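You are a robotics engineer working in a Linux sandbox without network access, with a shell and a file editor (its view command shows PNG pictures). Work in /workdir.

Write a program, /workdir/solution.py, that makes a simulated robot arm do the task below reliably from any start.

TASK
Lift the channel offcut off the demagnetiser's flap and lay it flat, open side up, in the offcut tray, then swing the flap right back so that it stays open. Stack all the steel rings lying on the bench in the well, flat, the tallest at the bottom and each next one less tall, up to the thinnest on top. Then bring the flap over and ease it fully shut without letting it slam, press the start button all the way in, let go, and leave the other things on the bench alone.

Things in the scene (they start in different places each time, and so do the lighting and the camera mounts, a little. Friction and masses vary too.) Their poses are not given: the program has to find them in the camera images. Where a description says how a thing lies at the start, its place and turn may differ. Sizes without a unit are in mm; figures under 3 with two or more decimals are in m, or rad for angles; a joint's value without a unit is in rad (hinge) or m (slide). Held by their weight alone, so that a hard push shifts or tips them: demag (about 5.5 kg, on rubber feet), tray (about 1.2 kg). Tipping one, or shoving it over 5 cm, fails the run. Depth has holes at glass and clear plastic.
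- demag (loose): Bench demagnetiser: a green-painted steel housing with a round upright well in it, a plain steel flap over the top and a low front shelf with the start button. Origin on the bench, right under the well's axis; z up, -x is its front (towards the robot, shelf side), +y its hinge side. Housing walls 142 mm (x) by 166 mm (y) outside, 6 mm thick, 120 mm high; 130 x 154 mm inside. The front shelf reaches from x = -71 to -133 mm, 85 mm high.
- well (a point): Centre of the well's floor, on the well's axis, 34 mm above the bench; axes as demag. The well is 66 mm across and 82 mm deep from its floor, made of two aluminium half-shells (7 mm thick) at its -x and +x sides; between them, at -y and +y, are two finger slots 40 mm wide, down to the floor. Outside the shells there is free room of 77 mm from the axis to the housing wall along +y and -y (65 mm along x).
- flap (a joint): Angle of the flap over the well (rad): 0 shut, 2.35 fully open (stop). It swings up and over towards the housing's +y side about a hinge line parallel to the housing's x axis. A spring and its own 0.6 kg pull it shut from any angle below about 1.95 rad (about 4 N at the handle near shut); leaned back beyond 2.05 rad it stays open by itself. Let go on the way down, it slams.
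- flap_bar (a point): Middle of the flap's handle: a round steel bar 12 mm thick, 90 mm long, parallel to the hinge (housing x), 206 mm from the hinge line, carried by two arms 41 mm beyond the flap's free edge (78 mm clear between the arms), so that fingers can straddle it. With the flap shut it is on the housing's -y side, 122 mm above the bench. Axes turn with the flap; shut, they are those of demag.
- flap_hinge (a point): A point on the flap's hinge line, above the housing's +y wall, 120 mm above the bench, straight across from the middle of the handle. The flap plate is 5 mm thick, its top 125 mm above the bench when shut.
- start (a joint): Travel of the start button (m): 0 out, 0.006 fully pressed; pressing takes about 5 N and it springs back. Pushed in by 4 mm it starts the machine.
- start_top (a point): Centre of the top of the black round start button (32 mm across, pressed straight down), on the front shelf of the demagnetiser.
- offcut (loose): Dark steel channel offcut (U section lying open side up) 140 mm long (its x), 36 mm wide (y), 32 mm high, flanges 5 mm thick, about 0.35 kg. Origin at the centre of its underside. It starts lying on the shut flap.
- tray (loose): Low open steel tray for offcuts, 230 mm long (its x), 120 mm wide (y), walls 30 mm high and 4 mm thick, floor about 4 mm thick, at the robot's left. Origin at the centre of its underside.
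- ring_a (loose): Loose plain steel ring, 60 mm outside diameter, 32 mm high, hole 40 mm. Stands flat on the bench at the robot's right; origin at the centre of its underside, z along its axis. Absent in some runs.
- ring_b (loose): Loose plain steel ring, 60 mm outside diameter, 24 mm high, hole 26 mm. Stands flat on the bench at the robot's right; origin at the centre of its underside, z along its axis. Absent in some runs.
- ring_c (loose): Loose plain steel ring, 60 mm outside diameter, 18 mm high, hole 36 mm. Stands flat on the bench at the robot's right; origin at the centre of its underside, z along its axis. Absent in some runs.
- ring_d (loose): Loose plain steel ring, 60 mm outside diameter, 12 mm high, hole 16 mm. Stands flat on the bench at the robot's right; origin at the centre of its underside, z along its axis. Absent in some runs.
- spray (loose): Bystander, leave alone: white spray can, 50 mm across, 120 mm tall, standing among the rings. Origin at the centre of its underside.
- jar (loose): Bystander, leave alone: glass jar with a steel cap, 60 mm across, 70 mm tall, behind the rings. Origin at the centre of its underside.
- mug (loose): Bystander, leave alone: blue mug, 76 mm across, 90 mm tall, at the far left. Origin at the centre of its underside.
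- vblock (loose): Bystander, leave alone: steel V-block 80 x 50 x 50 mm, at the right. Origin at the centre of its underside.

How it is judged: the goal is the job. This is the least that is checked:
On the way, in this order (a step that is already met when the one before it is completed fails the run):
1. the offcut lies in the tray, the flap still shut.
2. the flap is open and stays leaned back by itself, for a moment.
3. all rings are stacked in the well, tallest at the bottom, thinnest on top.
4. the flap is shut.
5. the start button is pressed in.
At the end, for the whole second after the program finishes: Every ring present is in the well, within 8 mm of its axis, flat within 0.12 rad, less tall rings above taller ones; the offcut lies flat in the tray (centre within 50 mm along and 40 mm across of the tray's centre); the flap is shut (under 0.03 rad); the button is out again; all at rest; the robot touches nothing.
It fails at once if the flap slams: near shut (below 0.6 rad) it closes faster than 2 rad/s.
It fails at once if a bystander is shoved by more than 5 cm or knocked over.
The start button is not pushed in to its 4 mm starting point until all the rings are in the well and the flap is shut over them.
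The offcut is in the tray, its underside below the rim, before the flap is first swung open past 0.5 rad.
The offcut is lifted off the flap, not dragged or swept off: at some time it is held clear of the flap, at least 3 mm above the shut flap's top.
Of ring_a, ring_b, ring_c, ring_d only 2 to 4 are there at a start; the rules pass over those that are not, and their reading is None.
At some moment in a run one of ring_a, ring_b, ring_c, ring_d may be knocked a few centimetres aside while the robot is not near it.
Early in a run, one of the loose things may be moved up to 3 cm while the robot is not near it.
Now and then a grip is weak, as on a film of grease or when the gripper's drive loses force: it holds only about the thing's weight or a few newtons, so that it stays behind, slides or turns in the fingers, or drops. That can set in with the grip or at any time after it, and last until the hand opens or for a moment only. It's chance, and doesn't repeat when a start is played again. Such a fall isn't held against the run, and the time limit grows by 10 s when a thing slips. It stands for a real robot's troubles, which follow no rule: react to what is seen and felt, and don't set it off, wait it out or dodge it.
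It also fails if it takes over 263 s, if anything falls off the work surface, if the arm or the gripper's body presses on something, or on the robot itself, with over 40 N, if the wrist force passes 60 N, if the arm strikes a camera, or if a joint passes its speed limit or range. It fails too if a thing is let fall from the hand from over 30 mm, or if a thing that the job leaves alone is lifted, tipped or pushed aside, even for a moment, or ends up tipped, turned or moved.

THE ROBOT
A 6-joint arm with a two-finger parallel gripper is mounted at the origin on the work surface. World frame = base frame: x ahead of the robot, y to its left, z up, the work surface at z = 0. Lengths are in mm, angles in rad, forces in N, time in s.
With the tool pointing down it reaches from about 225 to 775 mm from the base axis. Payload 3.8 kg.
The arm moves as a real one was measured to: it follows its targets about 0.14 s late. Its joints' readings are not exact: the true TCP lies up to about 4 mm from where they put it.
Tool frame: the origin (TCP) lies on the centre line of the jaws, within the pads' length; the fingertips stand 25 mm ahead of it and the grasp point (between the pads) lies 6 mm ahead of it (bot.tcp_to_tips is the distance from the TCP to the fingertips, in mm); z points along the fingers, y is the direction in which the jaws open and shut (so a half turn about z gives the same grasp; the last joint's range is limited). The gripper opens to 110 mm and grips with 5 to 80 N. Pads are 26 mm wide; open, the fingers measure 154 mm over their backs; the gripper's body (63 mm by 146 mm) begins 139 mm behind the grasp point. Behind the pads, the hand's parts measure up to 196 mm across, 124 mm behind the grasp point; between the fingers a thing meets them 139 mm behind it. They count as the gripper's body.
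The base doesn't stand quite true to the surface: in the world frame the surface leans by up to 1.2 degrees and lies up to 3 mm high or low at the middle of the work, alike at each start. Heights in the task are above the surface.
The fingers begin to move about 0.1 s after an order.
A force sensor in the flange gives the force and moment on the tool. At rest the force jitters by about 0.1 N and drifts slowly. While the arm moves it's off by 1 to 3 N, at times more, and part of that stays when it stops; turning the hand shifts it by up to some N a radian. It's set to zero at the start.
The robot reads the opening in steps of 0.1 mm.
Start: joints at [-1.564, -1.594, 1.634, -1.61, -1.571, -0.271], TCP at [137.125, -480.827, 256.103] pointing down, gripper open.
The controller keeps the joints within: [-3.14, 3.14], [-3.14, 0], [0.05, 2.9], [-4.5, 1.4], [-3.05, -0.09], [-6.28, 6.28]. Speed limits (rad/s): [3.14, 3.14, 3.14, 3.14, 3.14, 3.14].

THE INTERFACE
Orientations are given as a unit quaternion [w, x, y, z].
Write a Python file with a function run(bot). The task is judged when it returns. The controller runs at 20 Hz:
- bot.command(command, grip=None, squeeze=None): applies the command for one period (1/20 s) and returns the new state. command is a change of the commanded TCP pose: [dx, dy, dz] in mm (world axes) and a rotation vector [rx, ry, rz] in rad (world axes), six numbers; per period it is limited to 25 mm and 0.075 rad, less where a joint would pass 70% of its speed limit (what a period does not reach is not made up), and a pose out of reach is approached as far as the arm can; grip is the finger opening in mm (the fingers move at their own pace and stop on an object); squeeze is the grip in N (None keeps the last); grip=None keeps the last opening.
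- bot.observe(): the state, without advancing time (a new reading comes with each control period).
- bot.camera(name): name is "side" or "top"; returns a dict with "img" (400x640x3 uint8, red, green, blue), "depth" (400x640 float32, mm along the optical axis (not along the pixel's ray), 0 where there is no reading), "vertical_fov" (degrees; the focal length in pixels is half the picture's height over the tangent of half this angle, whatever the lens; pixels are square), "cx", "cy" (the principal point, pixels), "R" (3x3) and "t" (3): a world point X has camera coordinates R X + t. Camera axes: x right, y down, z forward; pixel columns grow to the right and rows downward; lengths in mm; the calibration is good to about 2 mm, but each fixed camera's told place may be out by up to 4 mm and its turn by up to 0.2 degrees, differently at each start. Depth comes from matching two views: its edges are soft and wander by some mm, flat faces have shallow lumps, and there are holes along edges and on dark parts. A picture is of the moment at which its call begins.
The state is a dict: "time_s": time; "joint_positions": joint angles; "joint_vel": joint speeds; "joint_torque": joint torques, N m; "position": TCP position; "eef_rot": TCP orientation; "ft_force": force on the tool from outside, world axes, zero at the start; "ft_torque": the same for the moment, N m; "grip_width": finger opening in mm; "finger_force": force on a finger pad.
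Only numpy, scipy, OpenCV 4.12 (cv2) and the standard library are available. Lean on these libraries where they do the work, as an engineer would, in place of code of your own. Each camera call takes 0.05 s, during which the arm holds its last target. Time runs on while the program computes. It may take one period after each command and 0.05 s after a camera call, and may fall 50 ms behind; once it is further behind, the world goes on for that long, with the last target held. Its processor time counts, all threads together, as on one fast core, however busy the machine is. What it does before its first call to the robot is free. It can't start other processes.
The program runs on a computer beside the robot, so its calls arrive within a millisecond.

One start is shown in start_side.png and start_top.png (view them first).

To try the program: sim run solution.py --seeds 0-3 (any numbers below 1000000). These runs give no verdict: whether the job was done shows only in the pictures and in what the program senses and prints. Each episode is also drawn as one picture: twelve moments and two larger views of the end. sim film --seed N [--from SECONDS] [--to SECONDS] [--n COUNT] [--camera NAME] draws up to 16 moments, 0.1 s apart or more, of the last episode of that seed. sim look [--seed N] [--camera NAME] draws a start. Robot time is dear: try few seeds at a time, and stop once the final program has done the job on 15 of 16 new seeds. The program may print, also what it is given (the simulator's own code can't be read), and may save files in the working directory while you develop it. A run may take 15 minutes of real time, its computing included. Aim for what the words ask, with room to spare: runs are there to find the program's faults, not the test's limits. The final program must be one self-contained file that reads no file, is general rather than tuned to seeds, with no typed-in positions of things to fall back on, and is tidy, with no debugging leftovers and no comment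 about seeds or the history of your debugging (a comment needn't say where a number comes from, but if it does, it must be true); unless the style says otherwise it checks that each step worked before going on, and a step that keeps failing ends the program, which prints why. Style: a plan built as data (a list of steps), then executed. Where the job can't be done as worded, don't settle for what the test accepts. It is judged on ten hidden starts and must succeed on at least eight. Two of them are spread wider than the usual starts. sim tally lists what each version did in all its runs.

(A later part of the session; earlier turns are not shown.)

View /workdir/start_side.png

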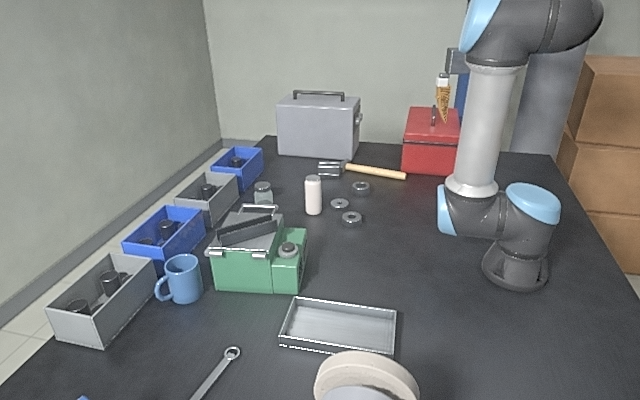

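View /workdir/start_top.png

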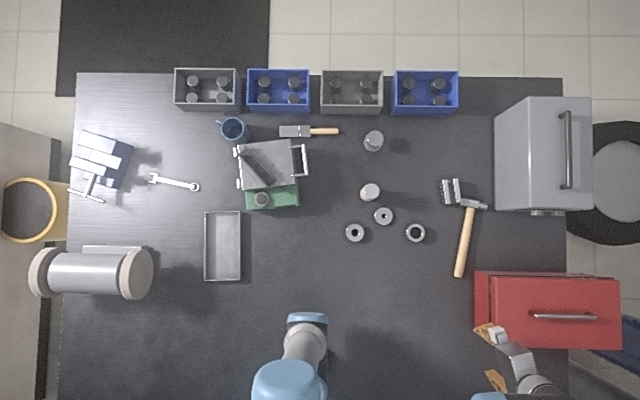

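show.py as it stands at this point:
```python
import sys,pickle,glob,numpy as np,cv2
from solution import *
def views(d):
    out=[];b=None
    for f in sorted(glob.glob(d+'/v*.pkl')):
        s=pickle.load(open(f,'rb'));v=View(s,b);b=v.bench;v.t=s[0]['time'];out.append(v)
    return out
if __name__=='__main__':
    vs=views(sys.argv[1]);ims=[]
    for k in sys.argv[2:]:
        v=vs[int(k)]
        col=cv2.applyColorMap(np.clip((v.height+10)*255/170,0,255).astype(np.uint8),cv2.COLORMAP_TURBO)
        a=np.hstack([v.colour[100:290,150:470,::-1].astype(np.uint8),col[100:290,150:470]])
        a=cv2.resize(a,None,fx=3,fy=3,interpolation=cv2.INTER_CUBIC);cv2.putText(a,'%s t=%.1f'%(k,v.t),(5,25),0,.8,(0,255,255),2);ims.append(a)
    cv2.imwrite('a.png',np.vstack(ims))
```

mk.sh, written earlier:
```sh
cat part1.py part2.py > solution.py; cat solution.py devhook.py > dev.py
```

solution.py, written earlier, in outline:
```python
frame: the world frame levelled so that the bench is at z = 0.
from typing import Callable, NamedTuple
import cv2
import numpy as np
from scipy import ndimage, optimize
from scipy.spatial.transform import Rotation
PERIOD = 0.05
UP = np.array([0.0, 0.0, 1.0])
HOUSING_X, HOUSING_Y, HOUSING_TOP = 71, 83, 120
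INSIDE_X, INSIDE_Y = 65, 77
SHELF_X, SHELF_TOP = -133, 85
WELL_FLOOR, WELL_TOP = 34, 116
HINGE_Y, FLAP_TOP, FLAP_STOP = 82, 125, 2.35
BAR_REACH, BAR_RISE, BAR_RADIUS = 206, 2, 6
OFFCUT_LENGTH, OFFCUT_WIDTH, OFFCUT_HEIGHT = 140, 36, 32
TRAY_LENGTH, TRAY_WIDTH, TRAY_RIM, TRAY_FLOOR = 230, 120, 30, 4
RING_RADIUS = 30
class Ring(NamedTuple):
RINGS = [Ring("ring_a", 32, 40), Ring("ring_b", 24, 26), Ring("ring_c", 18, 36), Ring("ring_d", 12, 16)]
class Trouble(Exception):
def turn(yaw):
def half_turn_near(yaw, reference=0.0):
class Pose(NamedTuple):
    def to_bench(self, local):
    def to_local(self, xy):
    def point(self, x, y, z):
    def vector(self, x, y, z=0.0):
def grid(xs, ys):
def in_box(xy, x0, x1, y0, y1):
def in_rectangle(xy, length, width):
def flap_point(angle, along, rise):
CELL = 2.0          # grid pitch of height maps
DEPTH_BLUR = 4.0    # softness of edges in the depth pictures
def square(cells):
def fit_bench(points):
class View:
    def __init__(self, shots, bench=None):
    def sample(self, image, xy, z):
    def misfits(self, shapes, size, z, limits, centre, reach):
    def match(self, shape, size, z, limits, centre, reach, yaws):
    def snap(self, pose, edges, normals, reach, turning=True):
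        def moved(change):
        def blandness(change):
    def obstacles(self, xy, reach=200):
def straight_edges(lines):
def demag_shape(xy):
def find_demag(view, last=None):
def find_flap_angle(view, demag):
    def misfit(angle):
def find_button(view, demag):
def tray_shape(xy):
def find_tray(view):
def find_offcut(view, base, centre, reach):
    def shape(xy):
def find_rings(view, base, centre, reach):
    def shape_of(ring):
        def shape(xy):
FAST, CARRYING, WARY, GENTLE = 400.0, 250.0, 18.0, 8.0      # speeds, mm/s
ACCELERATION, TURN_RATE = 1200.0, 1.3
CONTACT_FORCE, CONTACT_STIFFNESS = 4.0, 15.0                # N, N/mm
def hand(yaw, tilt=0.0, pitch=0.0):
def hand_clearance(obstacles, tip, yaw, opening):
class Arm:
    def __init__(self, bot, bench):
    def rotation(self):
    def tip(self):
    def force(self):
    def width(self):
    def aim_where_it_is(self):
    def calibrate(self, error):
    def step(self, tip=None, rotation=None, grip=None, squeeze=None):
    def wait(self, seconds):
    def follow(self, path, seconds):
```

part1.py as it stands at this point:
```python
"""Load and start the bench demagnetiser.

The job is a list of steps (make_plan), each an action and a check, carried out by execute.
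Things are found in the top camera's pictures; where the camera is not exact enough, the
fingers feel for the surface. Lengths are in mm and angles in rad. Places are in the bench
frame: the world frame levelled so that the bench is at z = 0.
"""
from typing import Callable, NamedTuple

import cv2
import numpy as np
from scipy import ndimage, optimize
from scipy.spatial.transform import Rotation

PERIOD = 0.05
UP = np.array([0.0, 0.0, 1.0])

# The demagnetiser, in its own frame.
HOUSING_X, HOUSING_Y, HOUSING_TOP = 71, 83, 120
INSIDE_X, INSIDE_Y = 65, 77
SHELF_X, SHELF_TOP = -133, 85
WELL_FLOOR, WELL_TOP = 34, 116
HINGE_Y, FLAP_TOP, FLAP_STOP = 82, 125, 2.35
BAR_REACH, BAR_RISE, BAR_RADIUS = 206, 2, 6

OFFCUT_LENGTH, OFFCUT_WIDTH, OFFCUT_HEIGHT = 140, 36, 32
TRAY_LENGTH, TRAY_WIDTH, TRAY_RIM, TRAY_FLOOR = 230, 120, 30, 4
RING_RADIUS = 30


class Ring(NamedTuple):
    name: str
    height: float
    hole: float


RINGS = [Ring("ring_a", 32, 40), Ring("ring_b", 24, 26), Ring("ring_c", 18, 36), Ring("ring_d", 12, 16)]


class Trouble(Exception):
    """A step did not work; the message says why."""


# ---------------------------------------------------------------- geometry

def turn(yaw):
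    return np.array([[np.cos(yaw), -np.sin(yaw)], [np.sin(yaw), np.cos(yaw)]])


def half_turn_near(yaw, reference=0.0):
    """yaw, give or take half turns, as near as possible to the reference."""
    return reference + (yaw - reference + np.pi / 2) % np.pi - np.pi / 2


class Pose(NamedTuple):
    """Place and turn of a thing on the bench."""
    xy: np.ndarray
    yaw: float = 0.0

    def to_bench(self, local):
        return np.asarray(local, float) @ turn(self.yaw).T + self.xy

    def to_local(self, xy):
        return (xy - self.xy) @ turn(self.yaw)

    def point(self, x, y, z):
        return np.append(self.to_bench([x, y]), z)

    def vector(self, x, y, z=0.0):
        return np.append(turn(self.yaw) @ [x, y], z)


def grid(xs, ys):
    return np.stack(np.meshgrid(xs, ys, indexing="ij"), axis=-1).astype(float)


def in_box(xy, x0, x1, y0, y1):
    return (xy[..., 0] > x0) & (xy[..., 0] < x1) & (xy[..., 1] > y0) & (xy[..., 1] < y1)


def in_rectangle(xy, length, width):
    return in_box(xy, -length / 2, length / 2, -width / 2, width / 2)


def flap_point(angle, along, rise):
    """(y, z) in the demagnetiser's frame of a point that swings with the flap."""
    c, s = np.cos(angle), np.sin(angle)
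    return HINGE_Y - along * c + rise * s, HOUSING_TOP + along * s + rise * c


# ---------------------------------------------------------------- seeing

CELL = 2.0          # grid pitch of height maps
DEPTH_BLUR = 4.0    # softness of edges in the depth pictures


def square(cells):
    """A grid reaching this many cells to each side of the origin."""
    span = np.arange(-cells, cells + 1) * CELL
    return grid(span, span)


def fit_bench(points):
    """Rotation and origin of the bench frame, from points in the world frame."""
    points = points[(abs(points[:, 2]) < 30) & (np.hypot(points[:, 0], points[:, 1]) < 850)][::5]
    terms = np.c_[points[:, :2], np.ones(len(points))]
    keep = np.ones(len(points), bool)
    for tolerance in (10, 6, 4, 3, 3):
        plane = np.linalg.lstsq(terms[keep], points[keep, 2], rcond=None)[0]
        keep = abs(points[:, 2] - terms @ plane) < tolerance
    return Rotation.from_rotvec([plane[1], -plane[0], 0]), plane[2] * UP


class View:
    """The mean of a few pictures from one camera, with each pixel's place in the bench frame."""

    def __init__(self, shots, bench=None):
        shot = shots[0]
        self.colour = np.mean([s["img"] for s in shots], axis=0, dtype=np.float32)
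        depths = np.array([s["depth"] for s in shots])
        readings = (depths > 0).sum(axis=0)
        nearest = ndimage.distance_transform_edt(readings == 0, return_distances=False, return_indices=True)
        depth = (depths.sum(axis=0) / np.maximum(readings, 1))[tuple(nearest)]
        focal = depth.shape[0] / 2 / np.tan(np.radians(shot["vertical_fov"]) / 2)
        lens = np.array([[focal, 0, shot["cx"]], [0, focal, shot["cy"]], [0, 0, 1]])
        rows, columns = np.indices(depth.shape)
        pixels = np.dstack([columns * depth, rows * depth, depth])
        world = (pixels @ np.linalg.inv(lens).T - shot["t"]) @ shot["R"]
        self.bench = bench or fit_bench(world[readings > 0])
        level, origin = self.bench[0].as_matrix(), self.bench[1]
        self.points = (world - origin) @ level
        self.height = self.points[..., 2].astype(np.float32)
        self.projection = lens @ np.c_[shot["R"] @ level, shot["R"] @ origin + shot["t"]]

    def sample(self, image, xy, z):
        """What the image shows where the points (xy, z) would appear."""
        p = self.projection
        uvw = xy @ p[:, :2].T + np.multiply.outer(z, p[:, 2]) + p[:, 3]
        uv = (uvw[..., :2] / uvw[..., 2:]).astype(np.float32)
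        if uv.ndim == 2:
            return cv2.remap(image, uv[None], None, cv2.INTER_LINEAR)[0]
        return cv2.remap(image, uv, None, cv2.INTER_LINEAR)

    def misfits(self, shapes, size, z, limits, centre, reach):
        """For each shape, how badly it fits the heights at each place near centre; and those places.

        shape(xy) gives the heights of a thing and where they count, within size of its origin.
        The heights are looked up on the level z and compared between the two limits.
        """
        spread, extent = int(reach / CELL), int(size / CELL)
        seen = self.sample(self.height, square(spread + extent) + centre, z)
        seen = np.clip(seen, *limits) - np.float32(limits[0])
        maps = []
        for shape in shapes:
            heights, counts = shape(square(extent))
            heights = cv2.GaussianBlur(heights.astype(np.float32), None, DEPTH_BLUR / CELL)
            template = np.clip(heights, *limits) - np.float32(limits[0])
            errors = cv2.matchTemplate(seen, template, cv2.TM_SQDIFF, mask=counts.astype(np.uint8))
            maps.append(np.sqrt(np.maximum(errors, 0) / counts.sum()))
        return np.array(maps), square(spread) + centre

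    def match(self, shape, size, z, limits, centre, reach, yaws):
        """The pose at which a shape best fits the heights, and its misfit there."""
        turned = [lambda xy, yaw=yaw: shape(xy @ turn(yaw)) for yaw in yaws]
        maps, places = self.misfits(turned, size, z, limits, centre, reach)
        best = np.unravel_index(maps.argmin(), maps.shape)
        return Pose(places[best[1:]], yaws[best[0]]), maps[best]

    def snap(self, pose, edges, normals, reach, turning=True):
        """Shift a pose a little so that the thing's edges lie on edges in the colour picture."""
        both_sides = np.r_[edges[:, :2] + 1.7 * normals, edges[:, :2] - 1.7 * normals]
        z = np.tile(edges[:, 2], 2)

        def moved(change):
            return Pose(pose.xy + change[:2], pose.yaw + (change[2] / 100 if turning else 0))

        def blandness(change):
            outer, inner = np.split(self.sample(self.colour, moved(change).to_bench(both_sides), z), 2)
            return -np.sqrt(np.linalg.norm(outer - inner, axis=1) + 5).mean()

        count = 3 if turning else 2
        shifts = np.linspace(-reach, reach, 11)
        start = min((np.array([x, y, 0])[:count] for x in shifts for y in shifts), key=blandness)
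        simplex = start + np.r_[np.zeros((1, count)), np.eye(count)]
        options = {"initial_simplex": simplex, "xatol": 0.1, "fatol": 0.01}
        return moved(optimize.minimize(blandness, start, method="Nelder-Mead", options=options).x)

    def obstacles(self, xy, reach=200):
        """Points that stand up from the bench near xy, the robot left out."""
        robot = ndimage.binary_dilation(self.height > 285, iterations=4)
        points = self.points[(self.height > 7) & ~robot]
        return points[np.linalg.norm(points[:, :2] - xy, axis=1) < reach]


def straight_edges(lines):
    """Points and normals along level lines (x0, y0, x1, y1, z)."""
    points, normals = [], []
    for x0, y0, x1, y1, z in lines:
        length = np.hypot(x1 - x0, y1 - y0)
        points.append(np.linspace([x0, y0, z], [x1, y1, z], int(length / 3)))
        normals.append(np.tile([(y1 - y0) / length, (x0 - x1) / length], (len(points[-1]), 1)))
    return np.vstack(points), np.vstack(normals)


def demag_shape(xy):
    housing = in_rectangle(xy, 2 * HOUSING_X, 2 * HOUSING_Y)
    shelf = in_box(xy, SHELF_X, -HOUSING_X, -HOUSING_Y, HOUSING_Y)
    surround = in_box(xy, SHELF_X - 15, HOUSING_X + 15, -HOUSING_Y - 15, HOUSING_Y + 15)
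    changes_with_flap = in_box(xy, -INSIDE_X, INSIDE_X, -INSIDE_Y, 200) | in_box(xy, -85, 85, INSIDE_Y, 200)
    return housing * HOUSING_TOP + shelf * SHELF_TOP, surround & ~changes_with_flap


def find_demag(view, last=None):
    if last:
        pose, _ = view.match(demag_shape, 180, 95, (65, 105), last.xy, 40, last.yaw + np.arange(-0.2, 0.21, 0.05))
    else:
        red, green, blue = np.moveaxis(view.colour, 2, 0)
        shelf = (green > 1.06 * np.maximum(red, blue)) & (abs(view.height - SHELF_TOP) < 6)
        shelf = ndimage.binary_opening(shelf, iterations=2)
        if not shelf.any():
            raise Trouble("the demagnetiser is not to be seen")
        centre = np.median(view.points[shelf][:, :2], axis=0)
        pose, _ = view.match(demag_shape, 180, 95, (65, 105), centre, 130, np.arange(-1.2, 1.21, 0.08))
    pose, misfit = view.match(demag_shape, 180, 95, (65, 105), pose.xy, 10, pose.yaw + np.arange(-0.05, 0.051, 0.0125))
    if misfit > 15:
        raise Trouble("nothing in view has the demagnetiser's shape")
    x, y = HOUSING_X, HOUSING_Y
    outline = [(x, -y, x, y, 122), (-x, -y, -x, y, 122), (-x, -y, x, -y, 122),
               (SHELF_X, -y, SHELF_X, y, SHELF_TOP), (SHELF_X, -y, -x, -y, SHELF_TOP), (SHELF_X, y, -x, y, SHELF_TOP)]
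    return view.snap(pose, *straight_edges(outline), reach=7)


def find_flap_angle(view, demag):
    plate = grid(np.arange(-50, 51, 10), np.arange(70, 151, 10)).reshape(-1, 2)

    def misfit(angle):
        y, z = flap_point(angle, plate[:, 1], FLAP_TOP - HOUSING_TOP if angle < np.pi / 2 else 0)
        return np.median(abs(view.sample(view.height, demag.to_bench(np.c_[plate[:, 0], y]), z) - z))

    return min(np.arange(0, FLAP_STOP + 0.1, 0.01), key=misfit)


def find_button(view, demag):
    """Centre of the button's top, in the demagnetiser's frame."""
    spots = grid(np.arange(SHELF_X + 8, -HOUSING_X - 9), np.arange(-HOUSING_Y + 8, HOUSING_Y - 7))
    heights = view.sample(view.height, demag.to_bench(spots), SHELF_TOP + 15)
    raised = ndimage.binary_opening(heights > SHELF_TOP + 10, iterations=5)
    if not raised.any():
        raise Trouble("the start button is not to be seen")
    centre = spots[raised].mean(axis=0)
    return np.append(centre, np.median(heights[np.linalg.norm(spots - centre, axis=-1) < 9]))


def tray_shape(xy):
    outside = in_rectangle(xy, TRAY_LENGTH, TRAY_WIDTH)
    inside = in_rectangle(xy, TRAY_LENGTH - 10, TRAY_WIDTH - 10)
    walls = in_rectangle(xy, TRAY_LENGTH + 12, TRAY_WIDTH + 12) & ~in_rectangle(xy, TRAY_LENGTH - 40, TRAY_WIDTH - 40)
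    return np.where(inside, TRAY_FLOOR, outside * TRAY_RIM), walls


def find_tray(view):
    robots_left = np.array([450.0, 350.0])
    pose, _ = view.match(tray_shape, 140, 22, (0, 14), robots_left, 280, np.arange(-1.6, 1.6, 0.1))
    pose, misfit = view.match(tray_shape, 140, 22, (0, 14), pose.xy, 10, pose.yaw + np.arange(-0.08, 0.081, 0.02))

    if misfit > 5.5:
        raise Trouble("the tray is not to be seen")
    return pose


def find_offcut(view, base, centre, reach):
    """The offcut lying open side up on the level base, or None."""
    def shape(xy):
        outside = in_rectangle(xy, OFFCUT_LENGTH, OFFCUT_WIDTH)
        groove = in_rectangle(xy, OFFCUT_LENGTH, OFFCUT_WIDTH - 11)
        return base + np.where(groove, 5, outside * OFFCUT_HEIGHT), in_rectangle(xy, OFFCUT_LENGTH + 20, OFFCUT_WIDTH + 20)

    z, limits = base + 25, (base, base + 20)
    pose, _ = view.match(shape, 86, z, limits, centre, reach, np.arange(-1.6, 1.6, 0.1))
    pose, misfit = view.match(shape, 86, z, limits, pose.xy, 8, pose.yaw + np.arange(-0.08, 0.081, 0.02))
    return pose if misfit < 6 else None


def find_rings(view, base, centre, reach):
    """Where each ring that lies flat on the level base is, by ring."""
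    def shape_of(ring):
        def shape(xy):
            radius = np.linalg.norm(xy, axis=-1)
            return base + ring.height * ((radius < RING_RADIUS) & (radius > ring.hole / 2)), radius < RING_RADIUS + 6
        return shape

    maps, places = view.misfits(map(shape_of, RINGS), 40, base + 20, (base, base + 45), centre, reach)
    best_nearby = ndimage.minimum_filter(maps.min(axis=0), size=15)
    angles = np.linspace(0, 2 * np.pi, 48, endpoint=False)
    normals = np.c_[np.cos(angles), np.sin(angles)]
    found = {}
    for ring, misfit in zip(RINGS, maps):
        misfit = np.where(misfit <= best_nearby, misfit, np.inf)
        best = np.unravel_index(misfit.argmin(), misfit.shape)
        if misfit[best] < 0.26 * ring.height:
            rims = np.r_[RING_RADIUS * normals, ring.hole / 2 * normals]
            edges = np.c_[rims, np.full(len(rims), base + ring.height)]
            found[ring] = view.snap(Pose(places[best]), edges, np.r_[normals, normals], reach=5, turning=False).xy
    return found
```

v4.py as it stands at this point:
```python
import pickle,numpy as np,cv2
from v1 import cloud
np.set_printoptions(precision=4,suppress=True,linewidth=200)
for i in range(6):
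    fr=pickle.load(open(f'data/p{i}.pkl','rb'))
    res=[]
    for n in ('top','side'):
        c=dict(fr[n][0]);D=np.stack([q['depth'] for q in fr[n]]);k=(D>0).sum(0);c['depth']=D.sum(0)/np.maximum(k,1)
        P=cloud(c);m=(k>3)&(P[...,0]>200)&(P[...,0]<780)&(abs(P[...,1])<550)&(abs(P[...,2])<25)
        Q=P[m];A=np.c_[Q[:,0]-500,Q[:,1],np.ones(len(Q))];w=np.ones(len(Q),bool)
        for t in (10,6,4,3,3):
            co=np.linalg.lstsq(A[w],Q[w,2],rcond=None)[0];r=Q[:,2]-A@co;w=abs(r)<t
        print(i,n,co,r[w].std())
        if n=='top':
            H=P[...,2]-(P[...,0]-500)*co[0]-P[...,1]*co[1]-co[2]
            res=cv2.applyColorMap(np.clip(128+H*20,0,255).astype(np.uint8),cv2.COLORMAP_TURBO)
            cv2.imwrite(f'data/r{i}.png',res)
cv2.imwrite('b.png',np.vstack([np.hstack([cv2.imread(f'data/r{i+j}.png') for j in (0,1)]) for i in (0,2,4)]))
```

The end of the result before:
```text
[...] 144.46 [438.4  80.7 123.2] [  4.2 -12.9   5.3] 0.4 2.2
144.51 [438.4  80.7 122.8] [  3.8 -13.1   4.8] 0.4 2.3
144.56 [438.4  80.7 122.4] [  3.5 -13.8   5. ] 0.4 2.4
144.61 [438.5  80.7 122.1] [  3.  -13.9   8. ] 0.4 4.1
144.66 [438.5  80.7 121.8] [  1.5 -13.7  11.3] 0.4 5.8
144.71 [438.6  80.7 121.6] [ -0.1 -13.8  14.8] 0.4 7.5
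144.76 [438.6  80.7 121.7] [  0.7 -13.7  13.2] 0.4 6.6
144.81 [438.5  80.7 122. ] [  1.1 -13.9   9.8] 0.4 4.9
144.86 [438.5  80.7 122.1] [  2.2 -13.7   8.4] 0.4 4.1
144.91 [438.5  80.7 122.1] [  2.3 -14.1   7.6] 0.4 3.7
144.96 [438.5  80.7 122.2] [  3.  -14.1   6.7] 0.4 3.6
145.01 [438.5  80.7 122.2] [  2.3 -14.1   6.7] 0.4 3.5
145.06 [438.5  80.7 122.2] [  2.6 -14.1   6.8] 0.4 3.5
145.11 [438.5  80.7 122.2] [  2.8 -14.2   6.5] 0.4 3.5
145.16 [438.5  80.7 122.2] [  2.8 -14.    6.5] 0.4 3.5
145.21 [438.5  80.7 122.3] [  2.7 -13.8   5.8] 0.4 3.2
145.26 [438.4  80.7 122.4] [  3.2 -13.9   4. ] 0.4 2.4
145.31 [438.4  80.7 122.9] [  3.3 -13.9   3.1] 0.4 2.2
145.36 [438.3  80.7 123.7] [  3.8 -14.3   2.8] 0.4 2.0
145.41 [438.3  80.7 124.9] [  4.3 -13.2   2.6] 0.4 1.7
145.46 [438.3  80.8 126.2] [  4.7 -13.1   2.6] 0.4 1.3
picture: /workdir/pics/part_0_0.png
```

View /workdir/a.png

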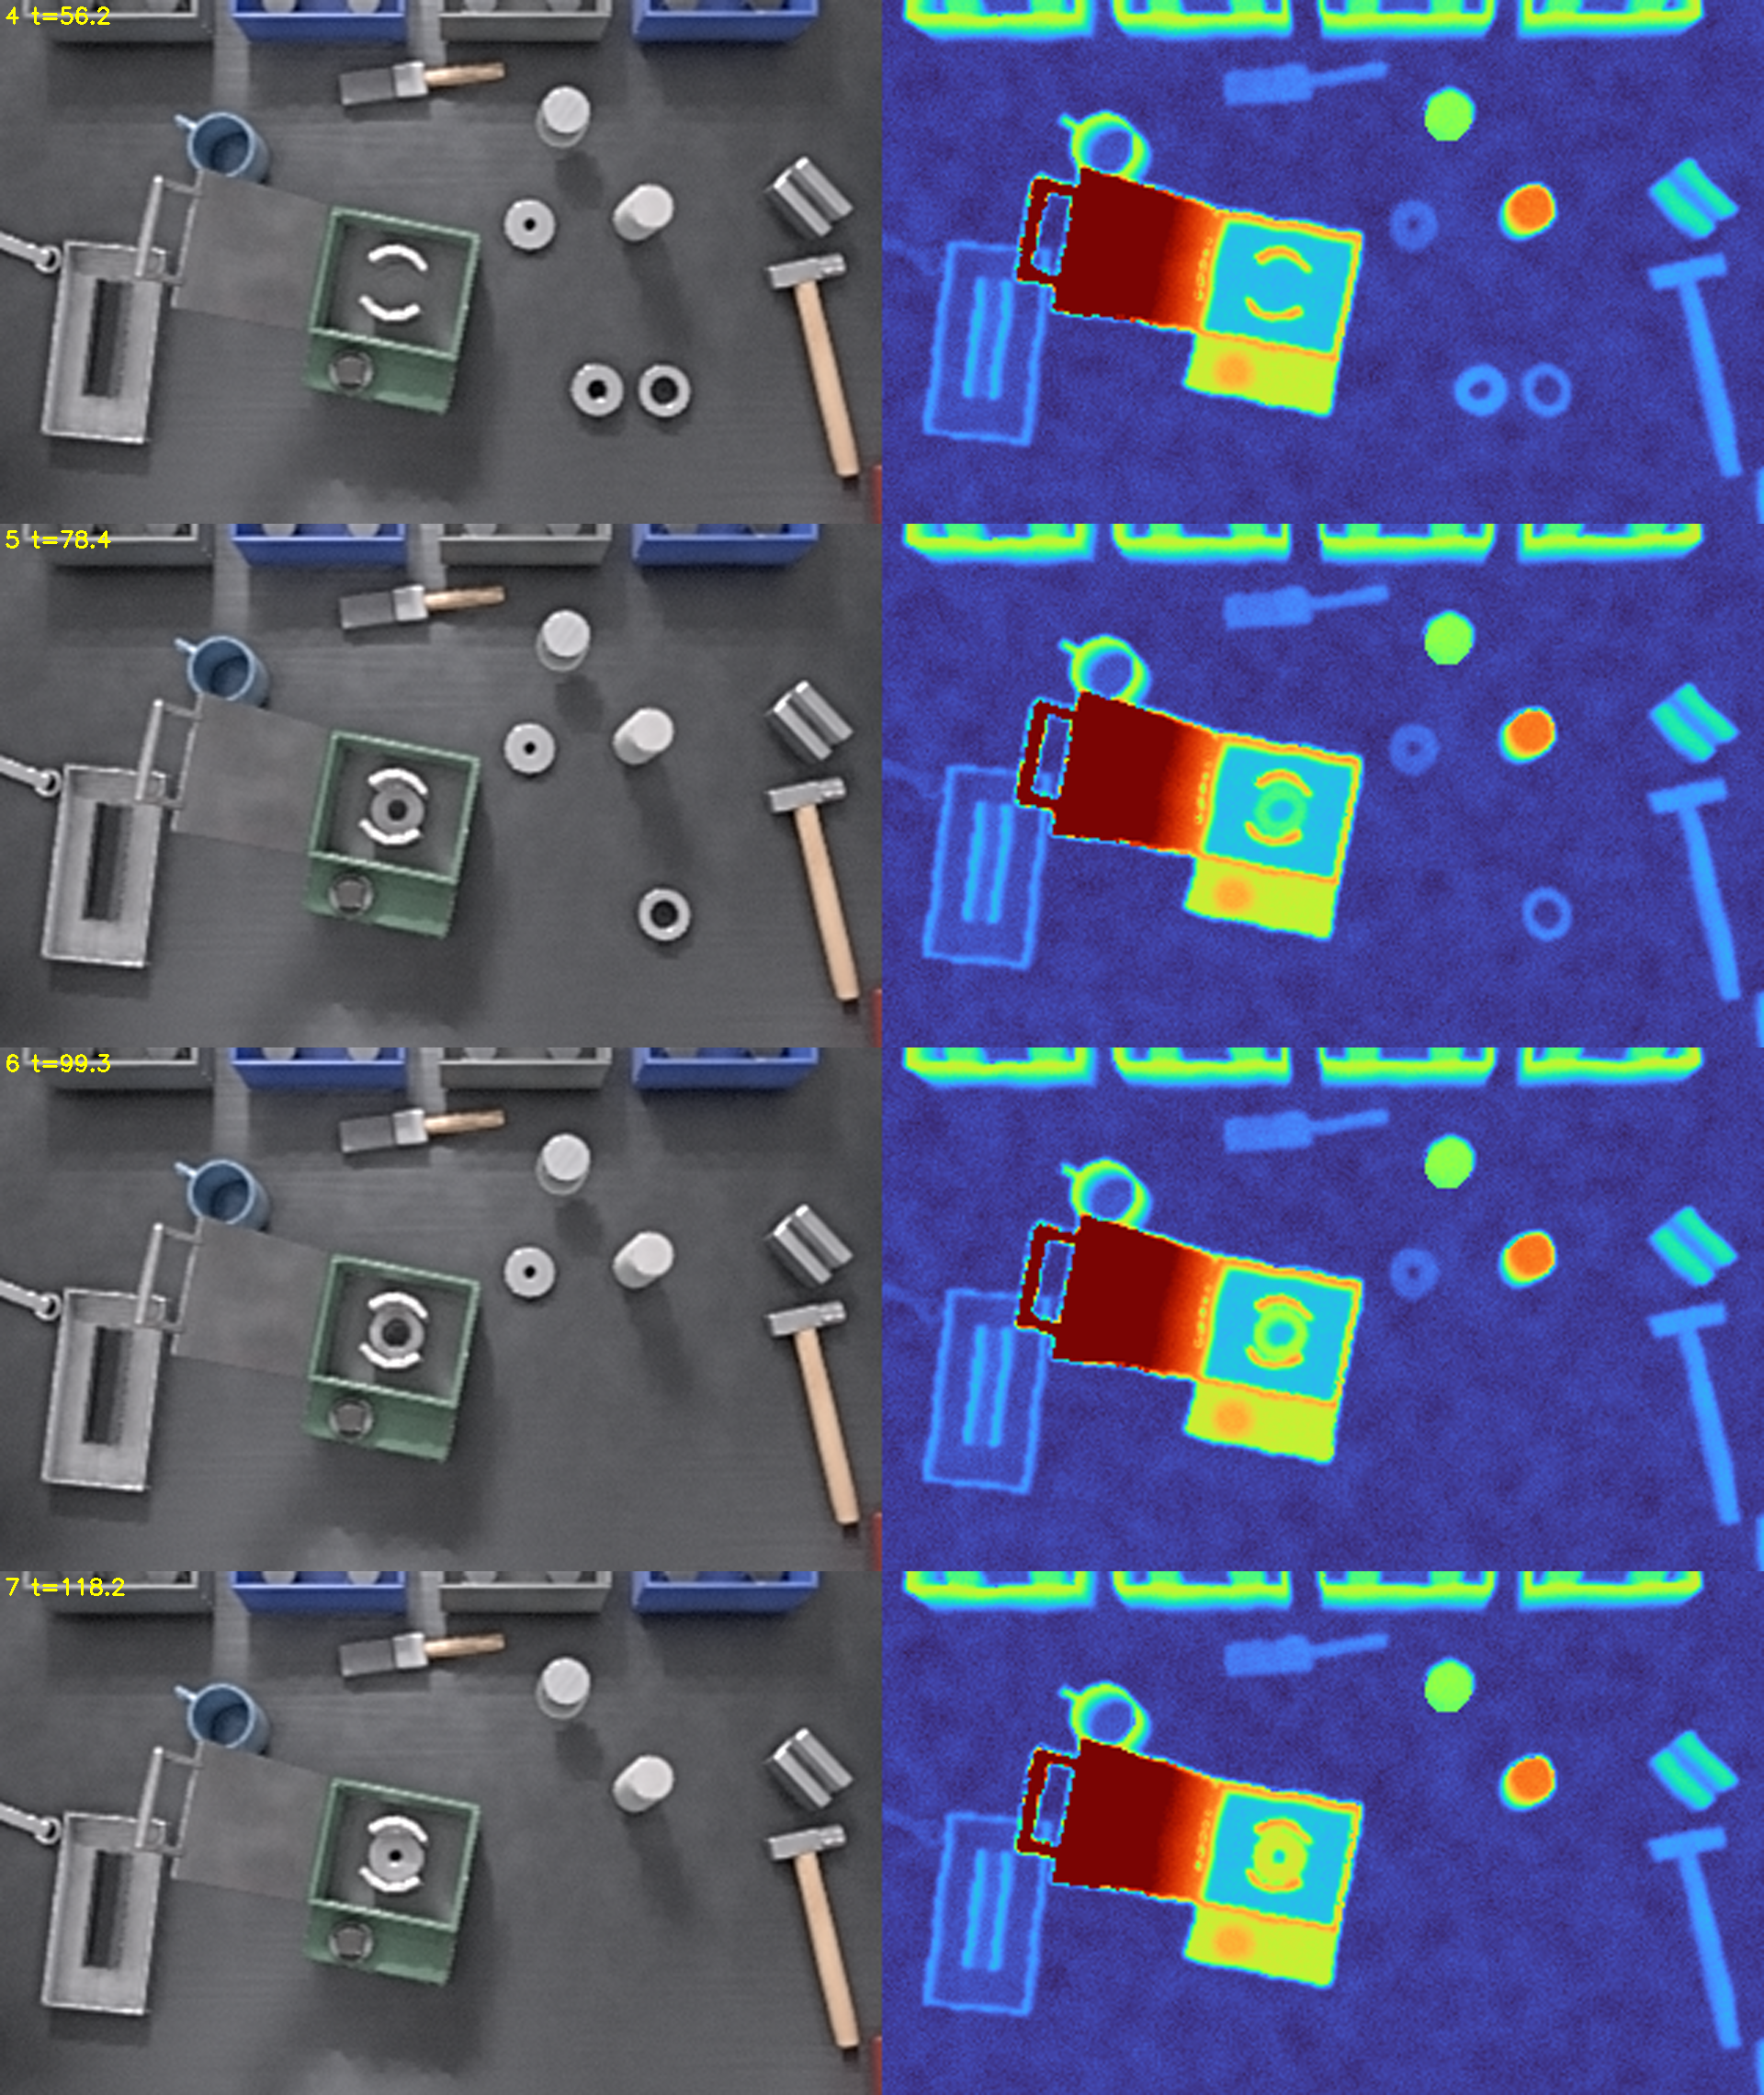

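```bash
cd /workdir; python3 - <<'E'
s=open('part1.py').read()
a=s.index('    def misfits(self');b=s.index('    def snap(')
s=s[:a]+'''    def misfits(self, shapes, size, z, limits, centre, reach, ceiling=np.inf):
        """For each shape, how badly it fits the heights at each place near centre; and those places.

        shape(xy) gives the heights of a thing and where they count, within size of its origin.
        The heights are looked up on the level z and compared between the two limits. Whatever
        is above the ceiling is taken for a neighbour and left out, if enough remains to go by.
        """
        spread, extent = int(reach / CELL), int(size / CELL)
        seen = self.sample(self.height, square(spread + extent) + centre, z)
        clear = np.float32(~ndimage.binary_dilation(seen > ceiling, iterations=3))
        seen = (np.clip(seen, *limits) - np.float32(limits[0])) * clear

        def correlate(image, template):
            return cv2.matchTemplate(image, np.float32(template), cv2.TM_CCORR)

        maps = []
        for shape in shapes:
            heights, counts = shape(square(extent))
            template = np.clip(cv2.GaussianBlur(np.float32(heights), None, DEPTH_BLUR / CELL), *limits) - limits[0]
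            errors = (correlate(seen ** 2, counts) - 2 * correlate(seen, counts * template)
                      + correlate(clear, counts * template ** 2))
            area = correlate(clear, counts)
            maps.append(np.where(area > 0.6 * counts.sum(), np.sqrt(abs(errors) / np.maximum(area, 1)), np.inf))
        return np.array(maps), square(spread) + centre

    def match(self, shape, size, z, limits, centre, reach, yaws, ceiling=np.inf):
        """The pose at which a shape best fits the heights, and its misfit there."""
        def best_of(centre, reach, yaws):
            turned = [lambda xy, yaw=yaw: shape(xy @ turn(yaw)) for yaw in yaws]
            maps, places = self.misfits(turned, size, z, limits, centre, reach, ceiling)
            best = np.unravel_index(maps.argmin(), maps.shape)
            return Pose(places[best[1:]], yaws[best[0]]), maps[best]

        rough, _ = best_of(centre, reach, yaws)
        return best_of(rough.xy, 10, rough.yaw + np.linspace(-0.8, 0.8, 9) * (yaws[1] - yaws[0]))

'''+s[b:]
a=s.index('def find_demag');b=s.index('    x, y = HOUSING_X, HOUSING_Y')
s=s[:a]+'''def find_demag(view, last=None):
    if last:
        centre, reach, yaws = last.xy, 40, last.yaw + np.arange(-0.24, 0.25, 0.08)
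    else:
        red, green, blue = np.moveaxis(view.colour, 2, 0)
        shelf = (green > 1.06 * np.maximum(red, blue)) & (abs(view.height - SHELF_TOP) < 6)
        shelf = ndimage.binary_opening(shelf, iterations=2)
        if not shelf.any():
            raise Trouble("the demagnetiser is not to be seen")
        centre, reach, yaws = np.median(view.points[shelf][:, :2], axis=0), 140, np.arange(-1.2, 1.21, 0.08)
    pose, misfit = view.match(demag_shape, 180, SHELF_TOP + 10, (65, 105), centre, reach, yaws)
    if misfit > 15:
        raise Trouble("nothing in view has the demagnetiser's shape")
'''+s[b:]
a=s.index('def find_tray');b=s.index('def find_offcut')
s=s[:a]+'''def find_tray(view):
    pose, misfit = view.match(tray_shape, 140, 22, (0, 14), *LEFT_HALF, ANY_YAW, ceiling=60)
    if misfit > 5.5:
        raise Trouble("the tray is not to be seen")
    return pose


'''+s[b:]
s=s.replace('''    z, limits = base + 25, (base, base + 20)
    pose, _ = view.match(shape, 86, z, limits, centre, reach, np.arange(-1.6, 1.6, 0.1))
    pose, misfit = view.match(shape, 86, z, limits, pose.xy, 8, pose.yaw + np.arange(-0.08, 0.081, 0.02))
''','''    pose, misfit = view.match(shape, 86, base + 25, (base, base + 20), centre, reach, ANY_YAW, ceiling=base + 70)
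    print("offcut", base, misfit)
''')
s=s.replace('''DEPTH_BLUR = 4.0    # softness of edges in the depth pictures
''','''DEPTH_BLUR = 4.0    # softness of edges in the depth pictures
ANY_YAW = np.arange(-1.6, 1.6, 0.1)

# Areas to search, as centre and reach; they cover what the arm can get at.
LEFT_HALF = np.array([470.0, 320.0]), 320
WHOLE_BENCH = np.array([480.0, 0.0]), 600
''')
a=s.index('def find_rings')
s=s[:a]+'''def find_rings(view, base, centre, reach):
    """Where each ring that lies flat on the level base is, by ring."""
    maps = []
    for ring in RINGS:
        def shape(xy):
            radius = np.linalg.norm(xy, axis=-1)
            return base + ring.height * ((radius < RING_RADIUS) & (radius > ring.hole / 2)), radius < RING_RADIUS + 6

        top = base + ring.height
        (misfit,), places = view.misfits([shape], 40, top, (base, top + 10), centre, reach, ceiling=top + 9)
        maps.append(misfit)
    best_nearby = ndimage.minimum_filter(np.min(maps, axis=0), size=15)
    angles = np.linspace(0, 2 * np.pi, 48, endpoint=False)
    normals = np.c_[np.cos(angles), np.sin(angles)]
    found = {}
    for ring, misfit in zip(RINGS, maps):
        misfit = np.where(misfit <= best_nearby, misfit, np.inf)
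        best = np.unravel_index(misfit.argmin(), misfit.shape)
        if DEBUG: print("ring misfit", ring.name, places[best], np.sort(misfit.ravel())[:3], 0.26 * ring.height)
        if misfit[best] < 0.26 * ring.height:
            rims = np.r_[RING_RADIUS * normals, ring.hole / 2 * normals]
            edges = np.c_[rims, np.full(len(rims), base + ring.height)]
            found[ring] = view.snap(Pose(places[best]), edges, np.r_[normals, normals], reach=5, turning=False).xy
    return found


def stack_top_error(view, demag, ring, top):
    """How far above top the highest part of the ring's face in the well is seen, by the two slots."""
    spots = grid(np.arange(-28, 29, 2), np.arange(-28, 29, 2)).reshape(-1, 2)
    radius = np.linalg.norm(spots, axis=1)
    spots = spots[(radius < RING_RADIUS - 2) & (abs(spots[:, 0]) < 12)]
    heights = view.sample(view.height, demag.to_bench(spots), top)
    return np.array([np.percentile(heights[side * spots[:, 1] > 0], 85) for side in (1, -1)]) - top
DEBUG=False
'''
open('part1.py','w').write(s)
E
sh mk.sh; python3 - <<'E'
from show import *
import solution,time
solution.DEBUG=True
np.set_printoptions(precision=1,suppress=True,linewidth=200)
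vs=views('data/run_473168109')
d=None
for v in vs:
    d=find_demag(v,d);print(v.t,d.xy,round(d.yaw,4),find_flap_angle(v,d),[stack_top_error(v,d,None,t) for t in (58,76,88)])
for v in [View(pickle.load(open(f'data/p{i}.pkl','rb'))['top']) for i in range(6)]+[vs[4],vs[7]]:
    t=time.process_time();d=find_demag(v);t1=time.process_time();tr=find_tray(v);t2=time.process_time();r=find_rings(v,0,*WHOLE_BENCH);print(d.xy,tr,t1-t,t2-t1,time.process_time()-t2,find_rings(v,85,d.to_bench([-102,-30]),50))
E
```

```text
0.05 [538.4  28.4] -0.1923 0.0 [array([88.2, 67.7], dtype=float32), array([69.8, 49.5], dtype=float32), array([57.7, 37.3], dtype=float32)]
3.3083 [538.4  28.8] -0.1886 0.0 [array([89.5, 67.7], dtype=float32), array([71.6, 49.5], dtype=float32), array([59.6, 37.5], dtype=float32)]
20.5083 [538.6  28.7] -0.1927 0.0 [array([67.5, 67.2], dtype=float32), array([49.5, 49.2], dtype=float32), array([37.5, 37. ], dtype=float32)]
39.4333 [538.5  28.3] -0.1939 2.36 [array([-22.7, -22.6], dtype=float32), array([-40.6, -40.6], dtype=float32), array([-52.7, -52.8], dtype=float32)]
56.25 [538.4  28.4] -0.1932 2.36 [array([-23.6, -23.6], dtype=float32), array([-41.7, -41.7], dtype=float32), array([-53.4, -53.8], dtype=float32)]
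78.3667 [538.4  28.1] -0.1915 2.37 [array([-0.4, -0.1], dtype=float32), array([-18.6, -18.4], dtype=float32), array([-30.4, -30.5], dtype=float32)]
99.2917 [538.4  28.1] -0.1916 2.36 [array([14. , 16.1], dtype=float32), array([-4., -2.], dtype=float32), array([-16.3, -14.1], dtype=float32)]
118.2417 [538.4  28.3] -0.1915 2.36 [array([29.6, 30.3], dtype=float32), array([11.6, 12.2], dtype=float32), array([-0.5,  0.2], dtype=float32)]
139.825 [538.6  28.6] -0.1936 0.0 [array([67.3, 67.3], dtype=float32), array([49.4, 49.4], dtype=float32), array([37.4, 37.2], dtype=float32)]
147.7583 [538.6  28.5] -0.1945 0.0 [array([67.2, 67.9], dtype=float32), array([49.3, 49.8], dtype=float32), array([37.3, 37.7], dtype=float32)]
ring misfit ring_a [ 642. -278.] [ 4.1 12.9 13.5] 8.32
ring misfit ring_b [-120. -600.] [inf inf inf] 6.24
ring misfit ring_c [ 516. -392.] [2.1 7.8 inf] 4.68
ring misfit ring_d [ 916. -148.] [4.1 4.3 4.3] 3.12
ring misfit ring_a [396.6 115. ] [inf inf inf] 8.32
ring misfit ring_b [396.6 115. ] [inf inf inf] 6.24
ring misfit ring_c [396.6 115. ] [inf inf inf] 4.68
ring misfit ring_d [442.6 215. ] [5.6 8.2 8.3] 3.12
[547.7 198.1] Pose(xy=array([554., 414.]), yaw=np.float64(1.3322676295501878e-15)) 0.8223928150000006 0.45922446599999933 0.3787934270000006 {}
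ring misfit ring_a [ 416. -112.] [ 3.2 13.5 14.3] 8.32
ring misfit ring_b [748.  48.] [8.3 inf inf] 6.24
ring misfit ring_c [ 604. -462.] [7.8 7.9 8.3] 4.68
ring misfit ring_d [634. -86.] [1.9 4.3 4.3] 3.12
ring misfit ring_a [481.6  -5.5] [inf inf inf] 8.32
ring misfit ring_b [481.6  -5.5] [inf inf inf] 6.24
ring misfit ring_c [481.6  -5.5] [inf inf inf] 4.68
ring misfit ring_d [519.6  94.5] [6.2 8.1 8.4] 3.12
[626.4  92.4] Pose(xy=array([510., 450.]), yaw=np.float64(0.020000000000001347)) 0.727833283999999 0.4859266069999997 0.3673538829999998 {}
ring misfit ring_a [ 330. -370.] [ 5.9 12.8 13.2] 8.32
ring misfit ring_b [ 430. -210.] [ 2.3 12.5  inf] 6.24
ring misfit ring_c [590. -48.] [1.8 8.3 8.4] 4.68
ring misfit ring_d [574. 286.] [4.8 4.8 4.8] 3.12
ring misfit ring_a [354.4  75.6] [inf inf inf] 8.32
ring misfit ring_b [354.4  75.6] [inf inf inf] 6.24
ring misfit ring_c [354.4  75.6] [inf inf inf] 4.68
ring misfit ring_d [412.4 175.6] [5.4 7.9 inf] 3.12
[509.9 138.7] Pose(xy=array([542., 326.]), yaw=np.float64(-0.07999999999999874)) 0.7364728369999991 0.5435103029999997 0.4141496389999997 {}
ring misfit ring_a [922. -24.] [13.5  inf  inf] 8.32
ring misfit ring_b [ 480. -216.] [ 2.7 10.7  inf] 6.24
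ring misfit ring_c [ 414. -288.] [2.  8.  8.2] 4.68
ring misfit ring_d [ 616. -130.] [1.4 4.4 4.5] 3.12
ring misfit ring_a [382.5 -31.1] [inf inf inf] 8.32
ring misfit ring_b [382.5 -31.1] [inf inf inf] 6.24
ring misfit ring_c [382.5 -31.1] [inf inf inf] 4.68
ring misfit ring_d [444.5  68.9] [6.1 8.2 inf] 3.12
[538.4  28.5] Pose(xy=array([476., 380.]), yaw=np.float64(-0.09999999999999876)) 0.800975566 0.5646730509999998 0.4029201390000008 {}
ring misfit ring_a [ 656. -128.] [ 4.5 11.6 13.5] 8.32
ring misfit ring_b [ 618. -298.] [2.2 inf inf] 6.24
ring misfit ring_c [ 472. -234.] [1.9 8.  8.5] 4.68
ring misfit ring_d [496. -58.] [1.2 4.6 4.6] 3.12
ring misfit ring_a [344.7  96.3] [inf inf inf] 8.32
ring misfit ring_b [344.7  96.3] [inf inf inf] 6.24
ring misfit ring_c [344.7  96.3] [inf inf inf] 4.68
ring misfit ring_d [398.7 196.3] [6.3 8.2 8.2] 3.12
[498.8 167.5] Pose(xy=array([514., 344.]), yaw=np.float64(-0.05999999999999871)) 0.8682802059999997 0.49304331999999995 0.40534745300000097 {}
ring misfit ring_a [920.  26.] [13.4 13.6  inf] 8.32
ring misfit ring_b [ 576. -388.] [3.2 inf inf] 6.24
ring misfit ring_c [ 464. -146.] [1.7 8.3 inf] 4.68
ring misfit ring_d [ 668. -166.] [1.4 3.9 4.2] 3.12
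ring misfit ring_a [502.9  52.3] [inf inf inf] 8.32
ring misfit ring_b [502.9  52.3] [inf inf inf] 6.24
ring misfit ring_c [502.9  52.3] [inf inf inf] 4.68
ring misfit ring_d [536.9 152.3] [4.8 7.8 8. ] 3.12
[647.6 150.7] Pose(xy=array([398., 440.]), yaw=np.float64(-0.07999999999999874)) 0.8019917559999996 0.4686198379999986 0.39016493600000146 {}
ring misfit ring_a [924. -22.] [13.3 20.7 20.8] 8.32
ring misfit ring_b [ 416. -208.] [3.  9.4 inf] 6.24
ring misfit ring_c [ 414. -288.] [2.5 6.2 6.2] 4.68
ring misfit ring_d [ 616. -130.] [1.4 4.3 4.4] 3.12
ring misfit ring_a [382.6 -31.5] [inf inf inf] 8.32
ring misfit ring_b [382.6 -31.5] [inf inf inf] 6.24
ring misfit ring_c [382.6 -31.5] [inf inf inf] 4.68
ring misfit ring_d [450.6  68.5] [6.2 7.9 7.9] 3.12
[538.5  28.2] Pose(xy=array([476., 382.]), yaw=np.float64(-0.09999999999999876)) 0.7847773800000013 0.5052111929999974 0.45591925700000147 {}
ring misfit ring_a [924. -22.] [13.5  inf  inf] 8.32
ring misfit ring_b [468. 382.] [9.4 inf inf] 6.24
ring misfit ring_c [566. 374.] [5.2 6.2 6.4] 4.68
ring misfit ring_d [ 916. -142.] [4.4 4.4 4.5] 3.12
ring misfit ring_a [382.7 -31.4] [inf inf inf] 8.32
ring misfit ring_b [382.7 -31.4] [inf inf inf] 6.24
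ring misfit ring_c [382.7 -31.4] [inf inf inf] 4.68
ring misfit ring_d [450.7  68.6] [6.1 7.9 inf] 3.12
[538.6  28.5] Pose(xy=array([476., 380.]), yaw=np.float64(-0.09999999999999876)) 0.919075319000001 0.5866130100000007 0.3286188989999985 {}
```

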